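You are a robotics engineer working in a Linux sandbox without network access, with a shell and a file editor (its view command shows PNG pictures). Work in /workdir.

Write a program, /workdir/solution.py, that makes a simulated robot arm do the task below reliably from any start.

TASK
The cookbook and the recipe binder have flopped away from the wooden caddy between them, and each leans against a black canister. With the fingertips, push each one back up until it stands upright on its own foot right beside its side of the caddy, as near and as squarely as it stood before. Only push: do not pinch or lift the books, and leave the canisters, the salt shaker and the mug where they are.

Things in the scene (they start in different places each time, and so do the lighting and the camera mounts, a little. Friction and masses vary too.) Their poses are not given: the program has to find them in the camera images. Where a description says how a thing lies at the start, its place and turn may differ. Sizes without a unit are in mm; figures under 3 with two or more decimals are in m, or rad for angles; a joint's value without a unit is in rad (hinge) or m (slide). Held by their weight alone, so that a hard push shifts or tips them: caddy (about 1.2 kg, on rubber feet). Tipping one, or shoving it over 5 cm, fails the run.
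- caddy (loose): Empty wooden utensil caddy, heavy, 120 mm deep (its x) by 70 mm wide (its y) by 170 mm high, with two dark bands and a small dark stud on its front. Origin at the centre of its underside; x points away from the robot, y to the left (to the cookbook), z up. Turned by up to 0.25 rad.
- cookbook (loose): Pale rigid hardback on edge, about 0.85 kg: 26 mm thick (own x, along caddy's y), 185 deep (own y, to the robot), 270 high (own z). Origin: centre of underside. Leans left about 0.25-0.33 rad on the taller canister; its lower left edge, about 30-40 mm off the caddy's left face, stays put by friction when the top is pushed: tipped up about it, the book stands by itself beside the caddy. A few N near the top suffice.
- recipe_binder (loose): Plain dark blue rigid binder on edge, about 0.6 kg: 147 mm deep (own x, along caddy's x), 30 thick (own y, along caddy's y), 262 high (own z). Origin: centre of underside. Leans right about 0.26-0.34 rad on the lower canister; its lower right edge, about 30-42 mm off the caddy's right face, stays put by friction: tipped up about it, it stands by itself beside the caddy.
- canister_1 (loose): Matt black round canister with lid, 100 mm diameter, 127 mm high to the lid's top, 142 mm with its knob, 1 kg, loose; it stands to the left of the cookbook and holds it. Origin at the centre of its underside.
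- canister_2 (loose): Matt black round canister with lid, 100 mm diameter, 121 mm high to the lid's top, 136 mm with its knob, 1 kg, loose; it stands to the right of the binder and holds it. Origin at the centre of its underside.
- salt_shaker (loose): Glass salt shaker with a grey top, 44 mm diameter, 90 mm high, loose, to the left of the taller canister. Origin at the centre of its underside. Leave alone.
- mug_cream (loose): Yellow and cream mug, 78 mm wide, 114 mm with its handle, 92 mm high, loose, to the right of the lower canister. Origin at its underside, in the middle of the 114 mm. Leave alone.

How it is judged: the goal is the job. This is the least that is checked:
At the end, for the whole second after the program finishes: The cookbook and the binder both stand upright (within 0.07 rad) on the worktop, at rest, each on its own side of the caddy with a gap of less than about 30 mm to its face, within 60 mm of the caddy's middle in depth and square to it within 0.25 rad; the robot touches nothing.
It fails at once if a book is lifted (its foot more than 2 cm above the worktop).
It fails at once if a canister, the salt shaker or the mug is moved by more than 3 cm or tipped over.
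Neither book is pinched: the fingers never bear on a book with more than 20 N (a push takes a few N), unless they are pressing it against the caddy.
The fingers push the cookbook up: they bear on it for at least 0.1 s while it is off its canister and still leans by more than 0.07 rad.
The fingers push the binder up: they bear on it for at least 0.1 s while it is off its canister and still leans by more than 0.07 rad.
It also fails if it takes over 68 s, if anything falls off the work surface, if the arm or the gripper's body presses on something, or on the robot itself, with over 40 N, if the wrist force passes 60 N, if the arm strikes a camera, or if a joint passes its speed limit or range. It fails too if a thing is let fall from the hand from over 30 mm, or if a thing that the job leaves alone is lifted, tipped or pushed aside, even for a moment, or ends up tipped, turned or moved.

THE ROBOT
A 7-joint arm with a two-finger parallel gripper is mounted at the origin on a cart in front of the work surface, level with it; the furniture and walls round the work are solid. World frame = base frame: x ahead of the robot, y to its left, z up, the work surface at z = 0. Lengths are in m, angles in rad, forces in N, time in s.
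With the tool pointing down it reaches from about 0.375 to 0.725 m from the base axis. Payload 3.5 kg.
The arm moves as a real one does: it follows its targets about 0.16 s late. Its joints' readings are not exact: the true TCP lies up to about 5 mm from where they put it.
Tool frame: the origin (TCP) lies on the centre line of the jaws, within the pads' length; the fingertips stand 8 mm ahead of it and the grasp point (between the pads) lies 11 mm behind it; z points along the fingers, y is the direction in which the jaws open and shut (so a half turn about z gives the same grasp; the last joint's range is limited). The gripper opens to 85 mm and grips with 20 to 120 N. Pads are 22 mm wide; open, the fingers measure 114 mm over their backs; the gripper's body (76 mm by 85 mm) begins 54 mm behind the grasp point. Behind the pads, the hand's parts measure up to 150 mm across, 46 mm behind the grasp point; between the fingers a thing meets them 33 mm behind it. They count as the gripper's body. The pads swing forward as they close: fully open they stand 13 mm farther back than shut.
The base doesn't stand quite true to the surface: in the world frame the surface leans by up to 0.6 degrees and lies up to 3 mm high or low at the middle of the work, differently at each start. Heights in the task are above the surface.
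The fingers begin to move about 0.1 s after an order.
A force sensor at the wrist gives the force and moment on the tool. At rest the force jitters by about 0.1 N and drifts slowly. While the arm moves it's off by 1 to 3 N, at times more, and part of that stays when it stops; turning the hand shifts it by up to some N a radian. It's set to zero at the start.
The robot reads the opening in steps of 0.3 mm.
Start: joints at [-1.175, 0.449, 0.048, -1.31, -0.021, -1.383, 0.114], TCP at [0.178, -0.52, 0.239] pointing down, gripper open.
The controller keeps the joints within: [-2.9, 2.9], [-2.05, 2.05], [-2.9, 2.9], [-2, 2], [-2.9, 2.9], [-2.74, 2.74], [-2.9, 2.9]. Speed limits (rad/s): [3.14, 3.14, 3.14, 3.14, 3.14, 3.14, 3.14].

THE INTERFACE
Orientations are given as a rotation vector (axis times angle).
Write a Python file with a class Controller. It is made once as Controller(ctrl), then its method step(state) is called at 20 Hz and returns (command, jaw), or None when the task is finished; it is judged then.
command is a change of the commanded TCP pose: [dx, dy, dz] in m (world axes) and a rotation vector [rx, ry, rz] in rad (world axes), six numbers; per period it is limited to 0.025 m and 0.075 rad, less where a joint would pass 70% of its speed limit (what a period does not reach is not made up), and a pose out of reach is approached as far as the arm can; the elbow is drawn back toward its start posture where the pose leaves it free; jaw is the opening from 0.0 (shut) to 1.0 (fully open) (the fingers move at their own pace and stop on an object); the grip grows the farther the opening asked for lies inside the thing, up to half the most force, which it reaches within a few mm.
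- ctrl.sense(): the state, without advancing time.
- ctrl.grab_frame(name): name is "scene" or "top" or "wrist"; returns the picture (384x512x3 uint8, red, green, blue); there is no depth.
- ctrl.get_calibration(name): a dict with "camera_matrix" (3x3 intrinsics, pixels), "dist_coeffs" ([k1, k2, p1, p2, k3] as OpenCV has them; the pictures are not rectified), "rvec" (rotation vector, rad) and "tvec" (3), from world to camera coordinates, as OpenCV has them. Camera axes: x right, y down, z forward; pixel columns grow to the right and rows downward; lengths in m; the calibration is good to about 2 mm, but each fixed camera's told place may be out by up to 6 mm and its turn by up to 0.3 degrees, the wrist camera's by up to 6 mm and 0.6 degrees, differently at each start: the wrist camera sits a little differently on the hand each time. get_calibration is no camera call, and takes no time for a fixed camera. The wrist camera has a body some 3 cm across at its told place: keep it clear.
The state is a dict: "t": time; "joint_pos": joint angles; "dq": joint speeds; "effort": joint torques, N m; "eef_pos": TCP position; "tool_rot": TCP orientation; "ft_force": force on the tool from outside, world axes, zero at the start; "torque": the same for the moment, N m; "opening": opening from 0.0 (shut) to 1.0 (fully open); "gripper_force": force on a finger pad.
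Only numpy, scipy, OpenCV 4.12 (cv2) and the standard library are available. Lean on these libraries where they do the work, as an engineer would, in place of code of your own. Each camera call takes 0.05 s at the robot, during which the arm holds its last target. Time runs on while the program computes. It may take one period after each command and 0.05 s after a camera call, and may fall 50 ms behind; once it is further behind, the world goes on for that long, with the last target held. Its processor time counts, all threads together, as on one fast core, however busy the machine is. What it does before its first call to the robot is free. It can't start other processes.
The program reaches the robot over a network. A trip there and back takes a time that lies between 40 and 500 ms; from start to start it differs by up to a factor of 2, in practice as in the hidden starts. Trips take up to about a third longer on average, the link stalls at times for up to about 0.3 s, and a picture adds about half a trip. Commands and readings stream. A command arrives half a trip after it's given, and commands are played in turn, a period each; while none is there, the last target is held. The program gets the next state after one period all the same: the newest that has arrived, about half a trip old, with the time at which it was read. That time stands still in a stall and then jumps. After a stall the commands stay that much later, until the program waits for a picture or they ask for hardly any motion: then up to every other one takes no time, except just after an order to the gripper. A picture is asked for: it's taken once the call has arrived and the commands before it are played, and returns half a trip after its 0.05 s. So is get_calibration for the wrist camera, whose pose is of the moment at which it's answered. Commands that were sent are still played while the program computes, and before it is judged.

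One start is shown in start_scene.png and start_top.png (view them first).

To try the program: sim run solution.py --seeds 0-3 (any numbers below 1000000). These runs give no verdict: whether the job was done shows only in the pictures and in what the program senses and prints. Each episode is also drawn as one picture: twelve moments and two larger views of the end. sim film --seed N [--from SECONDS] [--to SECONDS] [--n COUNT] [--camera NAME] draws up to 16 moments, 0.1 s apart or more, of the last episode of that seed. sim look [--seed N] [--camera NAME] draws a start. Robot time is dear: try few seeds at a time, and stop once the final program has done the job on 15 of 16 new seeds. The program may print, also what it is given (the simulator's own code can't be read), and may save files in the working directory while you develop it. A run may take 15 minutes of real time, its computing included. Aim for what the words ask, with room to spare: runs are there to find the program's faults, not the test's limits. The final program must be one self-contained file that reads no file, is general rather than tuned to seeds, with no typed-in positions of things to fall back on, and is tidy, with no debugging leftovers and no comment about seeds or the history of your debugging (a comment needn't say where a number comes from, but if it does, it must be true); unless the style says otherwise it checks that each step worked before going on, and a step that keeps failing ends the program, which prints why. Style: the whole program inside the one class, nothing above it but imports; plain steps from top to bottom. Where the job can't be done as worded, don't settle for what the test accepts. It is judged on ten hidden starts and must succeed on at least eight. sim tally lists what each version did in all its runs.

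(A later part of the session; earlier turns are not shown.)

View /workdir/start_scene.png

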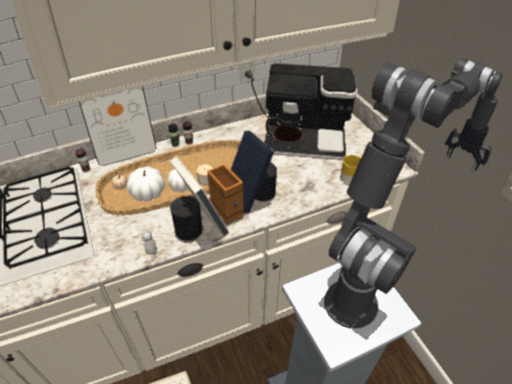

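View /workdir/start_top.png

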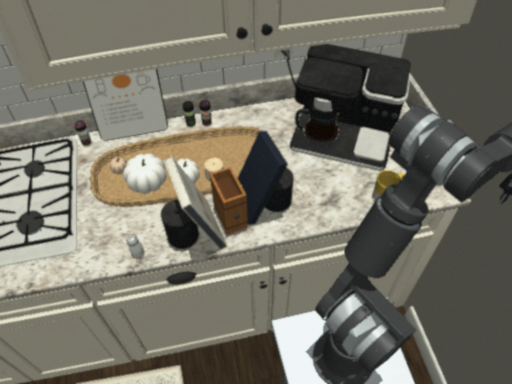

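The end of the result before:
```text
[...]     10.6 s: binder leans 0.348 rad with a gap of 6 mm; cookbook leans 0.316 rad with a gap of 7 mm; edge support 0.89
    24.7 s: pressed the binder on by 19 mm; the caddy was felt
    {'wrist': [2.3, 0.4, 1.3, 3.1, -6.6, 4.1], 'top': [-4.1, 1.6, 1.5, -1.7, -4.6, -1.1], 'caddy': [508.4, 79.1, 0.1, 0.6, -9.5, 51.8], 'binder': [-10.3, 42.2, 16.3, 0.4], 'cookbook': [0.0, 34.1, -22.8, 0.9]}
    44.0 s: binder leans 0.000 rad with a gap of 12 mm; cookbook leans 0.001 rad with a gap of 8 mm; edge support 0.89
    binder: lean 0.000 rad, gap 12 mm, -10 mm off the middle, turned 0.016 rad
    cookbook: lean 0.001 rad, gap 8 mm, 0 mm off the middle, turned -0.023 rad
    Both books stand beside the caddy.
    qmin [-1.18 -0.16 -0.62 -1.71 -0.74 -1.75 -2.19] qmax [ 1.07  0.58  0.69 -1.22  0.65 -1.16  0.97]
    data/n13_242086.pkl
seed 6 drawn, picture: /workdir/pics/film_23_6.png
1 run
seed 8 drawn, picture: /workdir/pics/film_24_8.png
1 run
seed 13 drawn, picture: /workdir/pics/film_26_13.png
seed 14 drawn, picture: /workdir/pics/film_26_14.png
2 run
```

```bash
cd /workdir && cat -n solution.py
```

```bash
cd /workdir && sim tally; ls dev data pics | head -120; cat dev/rec2.py
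```

```text
     1	import itertools
     2	
     3	import cv2
     4	import numpy as np
     5	from scipy.ndimage import map_coordinates
     6	from scipy.optimize import least_squares
     7	from scipy.spatial.transform import Rotation
     8	
     9	
    10	class Controller:
    11	    """Tips the binder and the cookbook back onto their feet with the shut fingertips.
    12	
    13	    The caddy and the books are modelled as boxes, whose edges are fitted to the pictures.
    14	    The model's entries are:
    15	      caddy:  x, y, z, roll, pitch and yaw in the world.
    16	      a book: its outer foot edge (the pivot) as a shift along the caddy, a distance from the
    17	              caddy's face and a turn, and then its lean away from the caddy.
    18	      a camera: its shift and turn from its told pose, in its own axes.
    19	
    20	    A "spot" is a place for the fingertips on a book's outer face: the lean that the book has
    21	    when they touch it there, the offset from its middle in depth, and the distance below its top.
    22	    """
    23	
    24	    PERIOD = 0.05
    25	
    26	    # Depth, width and height, along the caddy's axes.
    27	    SIZE = {"caddy": np.array([0.120, 0.070, 0.170]),
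    28	            "binder": np.array([0.147, 0.030, 0.262]),
    29	            "cookbook": np.array([0.185, 0.026, 0.270])}
    30	    SIDE = {"binder": -1, "cookbook": 1}
    31	    CADDY_WALL = 0.007
    32	
    33	    # How far each entry of the model may be expected to lie from its first guess.
    34	    SPREAD = {"caddy": [0.02, 0.02, 0.002, 0.005, 0.005, 0.1],
    35	              "binder": [0.02, 0.006, 0.03, 0.1],
    36	              "cookbook": [0.02, 0.006, 0.03, 0.1],
    37	              "wrist": [0.003, 0.003, 0.003, 0.005, 0.005, 0.005],
    38	              "top": [0.004, 0.004, 0.004, 0.004, 0.004, 0.004]}
    39	
    40	    # Wrist views: TCP offset from the caddy's foot, then the hand's pitch, roll and spin.
    41	    VIEWS = {"left": ([-0.11, 0.15, 0.42], 0.26, -0.25, 0.0),
    42	             "middle": ([-0.11, 0.0, 0.44], 0.26, 0.0, 0.0),
    43	             "right": ([-0.11, -0.15, 0.42], 0.26, 0.25, 0.0),
    44	             "across": ([-0.09, -0.21, 0.41], 0.3, 0.5, np.pi / 2)}
    45	    FINGER_ROW = 222        # the fingers hide the wrist picture below this row
    46	    MIN_SUPPORT = 0.55      # share of a box's visible outline that must lie on edges
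    47	
    48	    WRIST_LENGTH = 0.313    # from the TCP back to the wrist joint
    49	    TIP_AHEAD = 0.008
    50	    PAD_HALF_WIDTH = 0.011
    51	    CLEAR_HEIGHT = 0.32
    52	
    53	    EXTRA_ROLL = 0.24       # the hand slants more than the book, so that the tips meet it first
    54	    BELOW_TOP = 0.030
    55	    STANDOFF_LEAN = 0.11
    56	    END_LEAN = 0.02         # well past the lean of about 0.1 at which a book tips over by itself
    57	    PUSH_SPEED = 0.05
    58	    RETURN_SPEED = 0.11
    59	    FORCE_LIMIT = 8.0
    60	
    61	    # A foot nearer than this may come down on the caddy's rubber feet. The binder's is slippery
    62	    # and creeps inward under the push.
    63	    TIGHT_GAP = {"binder": 0.011, "cookbook": 0.005}
    64	    DRAG = (-0.046, -0.056)         # from and to, in depth from the middle
    65	    PRESS_SPEED = 0.007
    66	    PRESS_FORCE = 1.2
    67	    PRESS_ON = 0.0035               # past the felt contact; the foot moves out about twice as far
    68	    PRESS_RANGE = (0.0045, 0.010)   # least and most, past the contact that the model expects
    69	
    70	    UPRIGHT = 0.04
    71	    MAX_GAP = 0.025
    72	    MAX_SHIFT = 0.05
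    73	    MAX_TURN = 0.15
    74	
    75	    def __init__(self, ctrl):
    76	        self.ctrl = ctrl
    77	        self.state = ctrl.sense()
    78	        self.position = np.array(self.state["eef_pos"])
    79	        self.rotation = Rotation.from_rotvec(self.state["tool_rot"])
    80	        self.model = {"wrist": np.zeros(6), "top": np.zeros(6)}
    81	        self.script = self.run()
    82	
    83	    def step(self, state):
    84	        self.state = state
    85	        try:
    86	            command = next(self.script, None)
    87	        except RuntimeError as error:
    88	            print(f"Stopped at {state['t']:.1f} s: {error}")
    89	            return None
    90	        return None if command is None else (command, 0.0)
    91	
    92	    # ------------------------------------------------------------------ the job
    93	
    94	    def run(self):
    95	        overview = self.find_caddy()
    96	        yield from self.swing_in()
    97	        yield from self.survey(("left", "middle", "across"), overview)
    98	
    99	        for attempt in range(2):
   100	            for book in self.leaning_books():
   101	                tight = attempt > 0 or self.gap(book) < self.TIGHT_GAP[book]
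   102	                yield from self.stand_up(book, tight)
   103	            yield from self.survey(("left", "right"))
   104	            if not self.leaning_books():
   105	                break
   106	        else:
   107	            raise RuntimeError(f"still leaning after two tries: {self.leaning_books()}")
   108	
   109	        for book in self.SIDE:
   110	            self.check_place(book)
   111	        print("Both books stand beside the caddy.")
   112	
   113	    def swing_in(self):
   114	        """Rise and come round the base, short of the worktop and the wall cabinets."""
   115	        yield from self.move([0.37, -0.27, 0.41], self.hand(0.1, 0.0, -0.6), speed=0.4)
   116	
   117	    def survey(self, names, overview=None):
   118	        """Take the named wrist views and fit the model to them; a poor fit is tried afresh."""
   119	        for _ in range(2):
   120	            views = {"overview": overview} if overview else {}
   121	            for name in names:
   122	                offset, pitch, roll, spin = self.VIEWS[name]
   123	                target = np.append(self.model["caddy"][:2], 0.0) + offset
   124	                yield from self.move(target, self.hand(pitch, roll, spin))
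   125	                yield from self.settle()
   126	                views[name] = self.take_view("wrist")
   127	            if overview:
   128	                self.register(views)
   129	            support = self.fit_books(views)
   130	            print(f"{self.state['t']:.1f} s: " + "; ".join(
   131	                f"{book} leans {self.model[book][3]:.3f} rad with a gap of {self.gap(book) * 1000:.0f} mm"
   132	                for book in self.SIDE) + f"; edge support {support:.2f}")
   133	            if support > self.MIN_SUPPORT:
   134	                return
   135	        raise RuntimeError("the caddy and the books cannot be made out in the wrist pictures")
   136	
   137	    def leaning_books(self):
   138	        return [book for book in self.SIDE if self.model[book][3] > self.UPRIGHT]
   139	
   140	    def gap(self, book):
   141	        """The gap between the caddy and the book, once the book is tipped up about its pivot."""
   142	        return self.model[book][1] - self.SIZE[book][1]
   143	
   144	    def stand_up(self, book, tight):
   145	        """Come down outside the book, push it up along its arc, and go back the same way.
   146	
   147	        The caddy's rubber feet stick out a little. A book whose foot is tight against the caddy
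   148	        comes down on them and falls back, so it is worked clear on the way up: dragging the
   149	        fingertips toward the robot swings the far end of its foot out, and a light press
   150	        against the caddy's rim then levers the near end out and leaves the book square.
   151	        """
   152	        shift, _, _, lean = self.model[book]
   153	        first, last = np.subtract(self.DRAG, min(shift, 0.0)) if tight else (0.0, 0.0)
   154	        start = np.array([lean + self.STANDOFF_LEAN, first, self.BELOW_TOP])
   155	        hand = self.push_hand(book, start, lean + self.EXTRA_ROLL)
   156	        hand_above = self.push_hand(book, start, lean)
   157	        beside = self.push_point(book, start, hand)
   158	        above = np.append(beside[:2], self.CLEAR_HEIGHT)
   159	
   160	        for target, rotation, speed in ((above, hand_above, 0.3), (beside, hand, 0.17)):
   161	            yield from self.move(target, rotation, speed)
   162	            yield from self.settle()
   163	            if np.linalg.norm(self.state["eef_pos"] - target) > 0.007:
   164	                raise RuntimeError(f"the fingers cannot get beside the {book}")
   165	
   166	        spots = [start, [self.END_LEAN, last, self.BELOW_TOP]]
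   167	        if tight:
   168	            spots[1:1] = [[lean - 0.045, first, self.BELOW_TOP], [lean - 0.11, last, self.BELOW_TOP]]
   169	        spot, free = yield from self.push(book, hand, spots)
   170	        if free:
   171	            yield from self.wait(0.8)   # the fingers stay to catch the book's rocking
   172	            if tight:
   173	                spot = yield from self.press(book, hand, spot)
   174	        else:
   175	            print(f"{self.state['t']:.1f} s: the {book} resists, backing off")
   176	
   177	        # Going back along the arc lets a book that has not tipped over down gently.
   178	        yield from self.follow(book, hand, spot, start, self.RETURN_SPEED)
   179	        yield from self.move(above, hand_above)
   180	
   181	    def push(self, book, hand, spots):
   182	        """Take the fingertips through the spots; returns where they stopped, and if all was free."""
   183	        rest_force = np.array(self.state["ft_force"])
   184	        for start, end in itertools.pairwise(spots):
   185	            for spot in self.stroke(book, hand, start, end, self.PUSH_SPEED):
   186	                yield self.command(self.push_point(book, spot, hand), hand)
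   187	                if np.linalg.norm(self.state["ft_force"] - rest_force) > self.FORCE_LIMIT:
   188	                    return spot, False
   189	        return spot, True
   190	
   191	    def press(self, book, hand, start):
   192	        """Creep on until the book is felt to meet the caddy's rim, and then a little farther.
   193	
   194	        The fingertips slide upward meanwhile, so that their friction takes weight off the foot
   195	        instead of pinning it down. Returns the spot at which they stopped.
   196	        """
   197	        lever = self.SIZE[book][2] - self.BELOW_TOP
   198	        least, most = start[0] * lever + self.gap(book) + np.array(self.PRESS_RANGE)
   199	        end = np.array([start[0] - most / lever, start[1], self.BELOW_TOP / 3])
   200	        origin = self.push_point(book, start, hand)
   201	        inward = self.box("caddy", self.model)[0] @ [0.0, -self.SIDE[book], 0.0]
   202	        against = -(inward + [0.0, 0.0, 1.0]) / np.sqrt(2)
   203	
   204	        readings, stop = [], np.inf
   205	        for advance in np.arange(0.0, most, self.PRESS_SPEED * self.PERIOD):
   206	            spot = start + (end - start) * advance / most
   207	            yield self.command(self.push_point(book, spot, hand), hand)
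   208	            readings.append((self.state["ft_force"] @ against, (self.state["eef_pos"] - origin) @ inward))
   209	            force, reached = np.median(readings[-3:], axis=0)
   210	            if force - np.median(readings, axis=0)[0] > self.PRESS_FORCE:
   211	                stop = min(stop, reached + self.PRESS_ON)
   212	            if advance >= max(stop, least):
   213	                break
   214	        yield from self.wait(0.4)
   215	        print(f"{self.state['t']:.1f} s: pressed the {book} on by {advance * 1000:.0f} mm; "
   216	              f"the caddy was {'felt' if np.isfinite(stop) else 'not felt'}")
   217	        return spot
   218	
   219	    def follow(self, book, hand, start, end, speed):
   220	        for spot in self.stroke(book, hand, start, end, speed):
   221	            yield self.command(self.push_point(book, spot, hand), hand)
   222	
   223	    def stroke(self, book, hand, start, end, speed):
   224	        """The spots, one per period, of a smooth stroke from one spot to another."""
   225	        length = np.linalg.norm(self.push_point(book, end, hand) - self.push_point(book, start, hand))
   226	        return start + np.outer(self.ease(max(length / speed, 0.6)), np.subtract(end, start))
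   227	
   228	    def push_hand(self, book, spot, slant):
   229	        """The hand slanted toward the book, and pitched to keep the wrist in easy reach."""
   230	        yaw, roll = self.model["caddy"][5], -self.SIDE[book] * slant
   231	        pitches = np.linspace(0.0, 0.75, 31)
   232	        twists = np.maximum(yaw + pitches * np.sin(roll), 0.0)      # undone to spare the last joint
   233	        hands = [Rotation.from_euler("z", yaw) * self.hand(pitch, roll, np.pi / 2 - twist)
   234	                 for pitch, twist in zip(pitches, twists)]
   235	        tip = self.push_point(book, spot, Rotation.identity())
   236	        wrists = np.array([tip - hand.apply([0, 0, self.WRIST_LENGTH]) for hand in hands])
   237	        overreach = np.abs(np.hypot(wrists[:, 0], wrists[:, 1]) - 0.55)
   238	        toward_cabinets = np.maximum(wrists[:, 0] - 0.45, 0.0)
   239	        return hands[np.argmin(overreach + 3 * toward_cabinets)]
   240	
   241	    def push_point(self, book, spot, hand):
   242	        """The TCP position that puts the pads' leading corner on this spot."""
   243	        lean, along, below_top = spot
   244	        side = self.SIDE[book]
   245	        _, thickness, height = self.SIZE[book]
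   246	        turn, centre = self.box(book, {**self.model, book: np.append(self.model[book][:3], lean)})
   247	        contact = centre + turn @ [along, side * thickness / 2, height / 2 - below_top]
   248	        return contact - hand.apply([-side * self.PAD_HALF_WIDTH, 0.0, self.TIP_AHEAD])
   249	
   250	    def check_place(self, book):
   251	        shift, _, turn, lean = self.model[book]
   252	        print(f"{book}: lean {lean:.3f} rad, gap {self.gap(book) * 1000:.0f} mm, "
   253	              f"{shift * 1000:.0f} mm off the middle, turned {turn:.3f} rad")
   254	        if (abs(lean) > self.UPRIGHT or self.gap(book) > self.MAX_GAP
   255	                or abs(shift) > self.MAX_SHIFT or abs(turn) > self.MAX_TURN):
   256	            raise RuntimeError(f"the {book} is up, but does not stand squarely beside the caddy")
   257	
   258	    # ------------------------------------------------------------------ motion
   259	
   260	    @staticmethod
   261	    def hand(pitch, roll, spin):
   262	        """Tool pointing down, spun about itself, rolled to the left and pitched forward."""
   263	        return Rotation.from_euler("YXZ", [-pitch, roll, spin]) * Rotation.from_euler("x", np.pi)
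   264	
   265	    def command(self, position, rotation):
   266	        change = np.append(position - self.position, (rotation * self.rotation.inv()).as_rotvec())
   267	        self.position, self.rotation = position, rotation
< truncated lines 268-277 >
... its peaks."""
   278	        origin, start = self.position, self.rotation
   279	        shift = np.asarray(position) - origin
   280	        turn = (rotation * start.inv()).as_rotvec()
   281	        for share in self.ease(max(np.linalg.norm(shift) / speed, np.linalg.norm(turn) / turn_rate)):
   282	            yield self.command(origin + share * shift, Rotation.from_rotvec(share * turn) * start)
   283	
   284	    def wait(self, duration):
   285	        for _ in range(round(duration / self.PERIOD)):
   286	            yield np.zeros(6)
   287	
   288	    def settle(self):
   289	        """Wait for the arm to stop at its target, making up once for any motion that was lost."""
   290	        target = self.position, self.rotation
   291	        yield from self.come_to_rest()
   292	        self.position = np.array(self.state["eef_pos"])
   293	        self.rotation = Rotation.from_rotvec(self.state["tool_rot"])
   294	        miss = np.linalg.norm(target[0] - self.position)
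   295	        if miss > 0.06:
   296	            raise RuntimeError(f"the arm stopped {miss * 1000:.0f} mm short of its target")
   297	        if miss > 0.005:
   298	            yield from self.move(*target, speed=0.1)
   299	            yield from self.come_to_rest()
   300	
   301	    def come_to_rest(self):
   302	        self.ctrl.get_calibration("wrist")      # answered only once every command has been played
   303	        yield np.zeros(6)
   304	        anchor = self.state
   305	        for _ in range(round(3.0 / self.PERIOD)):
   306	            yield np.zeros(6)
   307	            turn = (Rotation.from_rotvec(self.state["tool_rot"])
   308	                    * Rotation.from_rotvec(anchor["tool_rot"]).inv()).magnitude()
   309	            if np.linalg.norm(self.state["eef_pos"] - anchor["eef_pos"]) > 0.0007 or turn > 0.003:
   310	                anchor = self.state
   311	            elif self.state["t"] - anchor["t"] > 0.12:
   312	                return
   313	        raise RuntimeError("the hand does not come to rest")
   314	
   315	    # ------------------------------------------------------------------ vision
   316	
   317	    def take_view(self, camera):
   318	        """An undistorted picture with its camera's told pose."""
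   319	        picture = self.ctrl.grab_frame(camera)
   320	        told = self.ctrl.get_calibration(camera)
   321	        matrix = np.asarray(told["camera_matrix"])
   322	        picture = cv2.undistort(picture, matrix, np.asarray(told["dist_coeffs"])).astype(np.float32)
   323	        picture = cv2.GaussianBlur(picture, (0, 0), 0.8)
   324	        brightness_and_tints = np.array([[1 / 3, 1 / 3, 1 / 3], [1.5, -1.5, 0.0], [0.0, 1.5, -1.5]])
   325	        return {"camera": camera,
   326	                "picture": picture,
   327	                "tones": cv2.transform(picture, brightness_and_tints),
   328	                "last_row": self.FINGER_ROW if camera == "wrist" else len(picture) - 8,
   329	                "matrix": matrix,
   330	                "turn": Rotation.from_rotvec(np.ravel(told["rvec"])).as_matrix(),
   331	                "shift": np.ravel(told["tvec"])}
   332	
   333	    def find_caddy(self):
   334	        """Roughly place the caddy: where over the worktop its box stands out most as reddish-brown."""
   335	        places = np.mgrid[0.40:0.70:0.01, -0.30:0.55:0.01, 0:1].reshape(3, -1).T
   336	        centres = places[:, None] + [0.0, 0.0, self.SIZE["caddy"][2] / 2]
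   337	        body = self.grid(*[np.linspace(-0.45, 0.45, 5)] * 3) * self.SIZE["caddy"]
   338	        for _ in range(3):
   339	            view = self.take_view("top")
   340	            red, green, _ = cv2.split(view["picture"])
   341	            redness = np.clip((red - green) / (red + green + 40), 0.0, 0.2) ** 2
   342	            redness -= cv2.blur(redness, (61, 61))
   343	            pixels = self.project(view, centres + body, self.model)
   344	            scores = map_coordinates(redness, [pixels[..., 1], pixels[..., 0]], order=0).mean(1)
   345	            if scores.max() > 0.004:
   346	                self.model["caddy"] = np.append(places[scores.argmax()], np.zeros(3))
   347	                self.search_caddy(view, 0.08, 0.007)
   348	                return view
   349	        raise RuntimeError("the caddy is not to be seen")
   350	
   351	    def register(self, views):
   352	        """Find the caddy closely, and bring the cameras into line with each other on it."""
   353	        self.forget_books()
   354	        self.search_caddy(views["middle"], 0.036, 0.003)
   355	        self.refine(views, ((14, 4, 0.0), (3, 3, 0.0)))
   356	
   357	    def forget_books(self):
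   358	        self.model = {key: entry for key, entry in self.model.items() if key not in self.SIDE}
   359	
   360	    def fit_books(self, views):
   361	        """Search for each book, then refine the whole model; returns the weakest box's support."""
   362	        self.forget_books()
   363	        square = self.grid(np.linspace(-0.036, 0.036, 13), np.linspace(0.028, 0.048, 6),
   364	                           [0.0], np.arange(-0.02, 0.56, 0.012))
   365	        nearby = self.grid([-0.003, 0.0, 0.003], np.linspace(-0.006, 0.006, 5),
   366	                           np.linspace(-0.12, 0.12, 9), np.linspace(-0.04, 0.04, 9))
   367	        for book in self.SIDE:
   368	            self.search(views.values(), book, square)
   369	            self.search(views.values(), book, self.model[book] + nearby)
   370	        return self.refine(views, ((3, 4, 0.005), (0, 3, 0.005), (0, 2, 0.0)))
   371	
   372	    def search_caddy(self, view, reach, step):
   373	        shifts = self.grid(np.arange(-reach, reach, step), np.arange(-reach, reach, step) * 0.7,
   374	                           [0], [0], [0], np.linspace(-0.32, 0.32, 13))
   375	        self.search([view], "caddy", self.model["caddy"] * [1, 1, 1, 1, 1, 0] + shifts)
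   376	
   377	    def search(self, views, name, candidates):
   378	        """Set a box's entry to the candidate whose edges lie best on edges in the pictures."""
   379	        points, directions = self.outline(name, 0.03)
   380	        model = {**self.model, name: candidates}
   381	        scores = 0.0
   382	        for view in views:
   383	            pixels, normals, seen = self.edge_pixels(view, name, model, points, directions, 0.005)
   384	            scores += ((self.edginess(view, pixels, normals, 2.0) - 0.35) * seen).sum(1)
   385	        self.model[name] = candidates[scores.argmax()]
   386	
   387	    def refine(self, views, rounds):
   388	        """Alternately match edges and adjust the model; returns the weakest box's edge support."""
   389	        guess = dict(self.model)
   390	        for slide, reach, margin in rounds:
   391	            matches = [(view, self.match_edges(view, slide, reach, margin)) for view in views.values()]
   392	            self.adjust(matches, guess)
   393	        found = [[hit for _, match in matches if name in match for hit in match[name]["found"]]
   394	                 for name in self.boxes()]
   395	        return min(sum(hits) / max(len(hits), 30) for hits in found)
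   396	
   397	    def match_edges(self, view, slide, reach, margin):
   398	        """Slide all outlines together onto the picture, then find each point's edge along its normal."""
   399	        match = {}
   400	        for name in self.boxes():
   401	            points, directions = self.outline(name, 0.008)
   402	            pixels, normals, seen = self.edge_pixels(view, name, self.model, points, directions, margin)
   403	            if seen.any():
   404	                match[name] = {"points": points[seen], "pixels": pixels[seen], "normals": normals[seen]}
   405	        if not match:
   406	            raise RuntimeError("the caddy and the books are out of the camera's sight")
   407	
   408	        slides = self.grid(*[np.arange(-slide, slide + 1)] * 2)
   409	        scores = sum(self.edginess(view, edges["pixels"] + slides[:, None], edges["normals"], 1.5).sum(1)
   410	                     for edges in match.values())
   411	        offsets = np.arange(-reach - 0.25, reach + 0.5, 0.25)
   412	        for edges in match.values():
   413	            pixels, normals = edges["pixels"] + slides[scores.argmax()], edges["normals"]
   414	            profiles, _ = self.contrast(view, pixels + offsets[:, None, None] * normals, normals, 1.0)
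   415	            best = offsets[profiles.argmax(0)]
   416	            edges["pixels"] = pixels + best[:, None] * normals
   417	            edges["found"] = (np.abs(best) <= reach) & (profiles.max(0) > 6.0)
   418	        return match
   419	
   420	    def adjust(self, matches, guess):
   421	        """Robust least squares of the model on the matched edges, held loosely to the guess."""
   422	        def pack(entries):
   423	            return np.concatenate([entries[key] for key in guess])
   424	
   425	        def unpack(values):
   426	            return dict(zip(guess, np.split(values, np.cumsum([len(guess[key]) for key in guess]))))
   427	
   428	        def residuals(values):
   429	            model = unpack(values)
   430	            errors = [3 * (values - pack(guess)) / pack(self.SPREAD)]
   431	            poses = {name: self.box(name, model) for name in self.boxes()}
   432	            for view, match in matches:
   433	                for name, edges in match.items():
   434	                    turn, centre = poses[name]
   435	                    pixels = self.project(view, edges["points"] @ turn.T + centre, model)
   436	                    across = ((pixels - edges["pixels"]) * edges["normals"]).sum(1)[edges["found"]]
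   437	                    errors.append(np.sign(across) * np.sqrt(np.log1p(across ** 2)))
   438	            return np.concatenate(errors)
   439	
   440	        result = least_squares(residuals, pack(self.model), x_scale=pack(self.SPREAD), max_nfev=8)
   441	        self.model = unpack(result.x)
   442	
   443	    def edginess(self, view, pixels, normals, width):
   444	        """From 0 to 1, how clearly an edge with these normals passes through these pixels."""
   445	        change, brightness = self.contrast(view, pixels, normals, width)
   446	        return np.tanh(change / (0.15 * brightness + 10))
   447	
   448	    @staticmethod
   449	    def contrast(view, pixels, normals, width):
   450	        """The change of colour across these pixels along the normals, and their brightness."""
   451	        near, far = (cv2.remap(view["tones"], (pixels + sign * width * normals).astype(np.float32),
   452	                               None, cv2.INTER_LINEAR) for sign in (-1, 1))
   453	        return np.linalg.norm(near - far, axis=-1), (near[..., 0] + far[..., 0]) / 2
   454	
   455	    # ------------------------------------------------------------------ geometry
   456	
   457	    @staticmethod
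   458	    def grid(*axes):
   459	        return np.array(list(itertools.product(*axes)))
   460	
   461	    def boxes(self):
   462	        return [name for name in self.SIZE if name in self.model]
   463	
   464	    def box(self, name, model):
   465	        """A box's rotation matrix and centre in the world; its entry may be a stack of candidates."""
   466	        caddy = model["caddy"]
   467	        turn, foot = Rotation.from_euler("xyz", caddy[..., 3:]), caddy[..., :3]
   468	        _, thickness, height = self.SIZE[name]
   469	        if name == "caddy":
   470	            return turn.as_matrix(), foot + turn.apply([0.0, 0.0, height / 2])
   471	        side = self.SIDE[name]
   472	        shift, distance, yaw, lean = model[name].T
   473	        pivot = np.stack([shift, side * (self.SIZE["caddy"][1] / 2 + distance), 0 * shift], -1)
   474	        tipped = turn * Rotation.from_euler("xz", np.stack([-side * lean, yaw], -1))
   475	        centre = foot + turn.apply(pivot) + tipped.apply([0.0, -side * thickness / 2, height / 2])
   476	        return tipped.as_matrix(), centre
   477	
   478	    def outline(self, name, spacing):
   479	        """Points along a box's edges, and the edges' directions, in its own axes."""
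   480	        half = self.SIZE[name] / 2
   481	        frames = [([[-h, h] for h in half], (0, 1, 2))]
   482	        if name == "caddy":
   483	            rim = [[-h, h] for h in half[:2] - self.CADDY_WALL]
   484	            frames.append((rim + [[half[2]]], (0, 1)))
   485	        points, directions = [], []
   486	        for corners, axes in frames:
   487	            for axis in axes:
   488	                count = max(round(2 * half[axis] / spacing), 2)
   489	                steps = list(corners)
   490	                steps[axis] = np.linspace(*corners[axis], 2 * count + 1)[1::2]
   491	                points.append(self.grid(*steps))
   492	                directions.append(np.tile(np.eye(3)[axis], (len(points[-1]), 1)))
   493	        return np.vstack(points), np.vstack(directions)
   494	
   495	    def edge_pixels(self, view, name, model, points, directions, margin):
   496	        """Where a box's edge points fall in the picture, their unit normals, and which can be seen.
   497	
   498	        Points within the margin of another box's outline count as hidden by it.
   499	        """
   500	        turn, centre = self.box(name, model)
   501	        world = points @ turn.mT + centre[..., None, :]
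   502	        pixels = self.project(view, world, model)
   503	        along = self.project(view, world + 0.001 * directions @ turn.mT, model) - pixels
   504	        length = np.linalg.norm(along, axis=-1) + 1e-9
   505	        normals = along[..., ::-1] * [1, -1] / length[..., None]
   506	
   507	        camera = -view["turn"].T @ view["shift"]
   508	        full_length = 0.001 * view["matrix"][0, 0] / np.linalg.norm(world - camera, axis=-1)
   509	        seen = length > 0.2 * full_length       # an edge seen end-on says little
   510	        seen &= ((pixels > 8) & (pixels < [view["tones"].shape[1] - 8, view["last_row"]])).all(-1)
   511	        for other in self.SIZE.keys() & model.keys():
   512	            turn, centre = self.box(other, model)
   513	            eye, rays = (camera - centre)[..., None, :] @ turn, (world - camera) @ turn + 1e-12
   514	            half = np.sign(rays) * (self.SIZE[other] / 2 + margin * (other != name) - 0.0001)
   515	            enter, leave = ((-half - eye) / rays).max(-1), ((half - eye) / rays).min(-1)
   516	            seen &= (enter > leave) | (enter > 1)
   517	        return pixels, normals, seen
   518	
   519	    @staticmethod
   520	    def project(view, points, model):
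   521	        error = model[view["camera"]]
   522	        turn = Rotation.from_rotvec(error[3:]).as_matrix()
   523	        seen = (points @ (view["matrix"] @ turn @ view["turn"]).T
   524	                + view["matrix"] @ (turn @ view["shift"] + error[:3]))
   525	        return seen[..., :2] / seen[..., 2:]
```

```text
versions 1-1: 1 runs
version 2, dev/probe1.py: 1 runs, on seeds 0; peak wrist force 2 N, highest fall 0 mm, largest shift of a thing to be left alone 0 mm
version 3, dev/rec.py: 2 runs, on seeds 0,10; peak wrist force 1 N, highest fall 0 mm, largest shift of a thing to be left alone 0 mm
version 4, dev/rec.py: 1 runs, on seeds 0; peak wrist force 2 N, highest fall 0 mm, largest shift of a thing to be left alone 0 mm
version 5, dev/rec.py: 3 runs, on seeds 10-12; peak wrist force 2 N, highest fall 0 mm, largest shift of a thing to be left alone 0 mm
version 6, dev/exp1.py: 1 runs, on seeds 0; peak wrist force 2 N, highest fall 0 mm, largest shift of a thing to be left alone 0 mm
version 7, dev/exp2.py: 1 runs, on seeds 10; peak wrist force 10 N, highest fall 0 mm, largest shift of a thing to be left alone 0 mm
version 8, dev/exp3.py: 1 runs, on seeds 0; peak wrist force 3 N, highest fall 0 mm, largest shift of a thing to be left alone 0 mm
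version 9, dev/exp4.py: 1 runs, on seeds 0; peak wrist force 4 N, highest fall 0 mm, largest shift of a thing to be left alone 0 mm
version 10, dev/exp5.py: 2 runs, on seeds 11-12; peak wrist force 2 N, highest fall 0 mm, largest shift of a thing to be left alone 0 mm
version 11, dev/rec.py: 4 runs, on seeds 1-4; peak wrist force 3 N, highest fall 0 mm, largest shift of a thing to be left alone 1 mm
version 12, dev/rec.py: 4 runs, on seeds 5-8; peak wrist force 3 N, highest fall 0 mm, largest shift of a thing to be left alone 1 mm
version 13, dev/rec2.py: 4 runs, on seeds 6,8,13-14; peak wrist force 3 N, highest fall 0 mm, largest shift of a thing to be left alone 1 mm
The program as it stands hasn't run.
data:
n00_211778.pkl
n01_226423.pkl
n02_238308.pkl
n03_239937.pkl
n04_231409.pkl
n05_240003.pkl
n06_205714.pkl
n07_233529.pkl
n08_236740.pkl
n09_239264.pkl
n10_205714.pkl
n11_239264.pkl
n12_233983.pkl
n13_242086.pkl
p0_241461.pkl
p1_241461.pkl
r_211778.pkl
r_226423.pkl
r_233365.pkl
r_241461.pkl

dev:
coarse.py
exp1.py
exp2.py
exp3.py
exp4.py
exp5.py
expbase.py
fk.py
force.py
kin.py
logs.py
mont.py
off.py
peek.py
phys.py
press.py
probe0.py
probe1.py
rec.py
rec2.py
show.py
stats.py
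track.py
tri.py
v1.py

pics:
film_10_10.png
film_11_0.png
film_12_0.png
film_14_11.png
film_14_12.png
film_18_1.png
film_18_2.png
film_18_3.png
film_18_4.png
film_22_5.png
film_22_6.png
film_22_7.png
film_22_8.png
film_23_6.png
film_24_8.png
film_26_13.png
film_26_14.png
film_2_0.png
film_3_0.png
film_4_10.png
film_5_0.png
film_8_10.png
film_8_11.png
film_8_12.png
film_9_0.png
look_1.png
look_10.png
look_11.png
look_12.png
look_13.png
look_14.png
look_15.png
look_16.png
look_17.png
look_18.png
look_19.png
look_2.png
look_3.png
look_4.png
look_5.png
look_6.png
look_7.png
look_8.png
look_9.png
part_0_0.png
part_10_10.png
part_11_0.png
part_12_8.png
part_1_0.png
part_2_0.png
part_3_0.png
part_4_0.png
part_5_0.png
part_6_10.png
part_7_10.png
part_8_10.png
part_9_10.png
exec(open('/workdir/dev/rec.py').read())
Rec=Controller
class Controller(Rec):
    def snap(s,tag,cam='wrist'):
        s.ctrl.grab_frame(cam);s.ctrl.get_calibration(cam);s.ctrl.shots[-1]=(tag,)+s.ctrl.shots[-1][1:]
    def press(s,book,hand,start):
        s.snap('hold');r=yield from Rec.press(s,book,hand,start);s.snap('hold');return r
    def check_place(s,book):
        if book=='cookbook': s.snap('endtop','top')
        Rec.check_place(s,book)
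```

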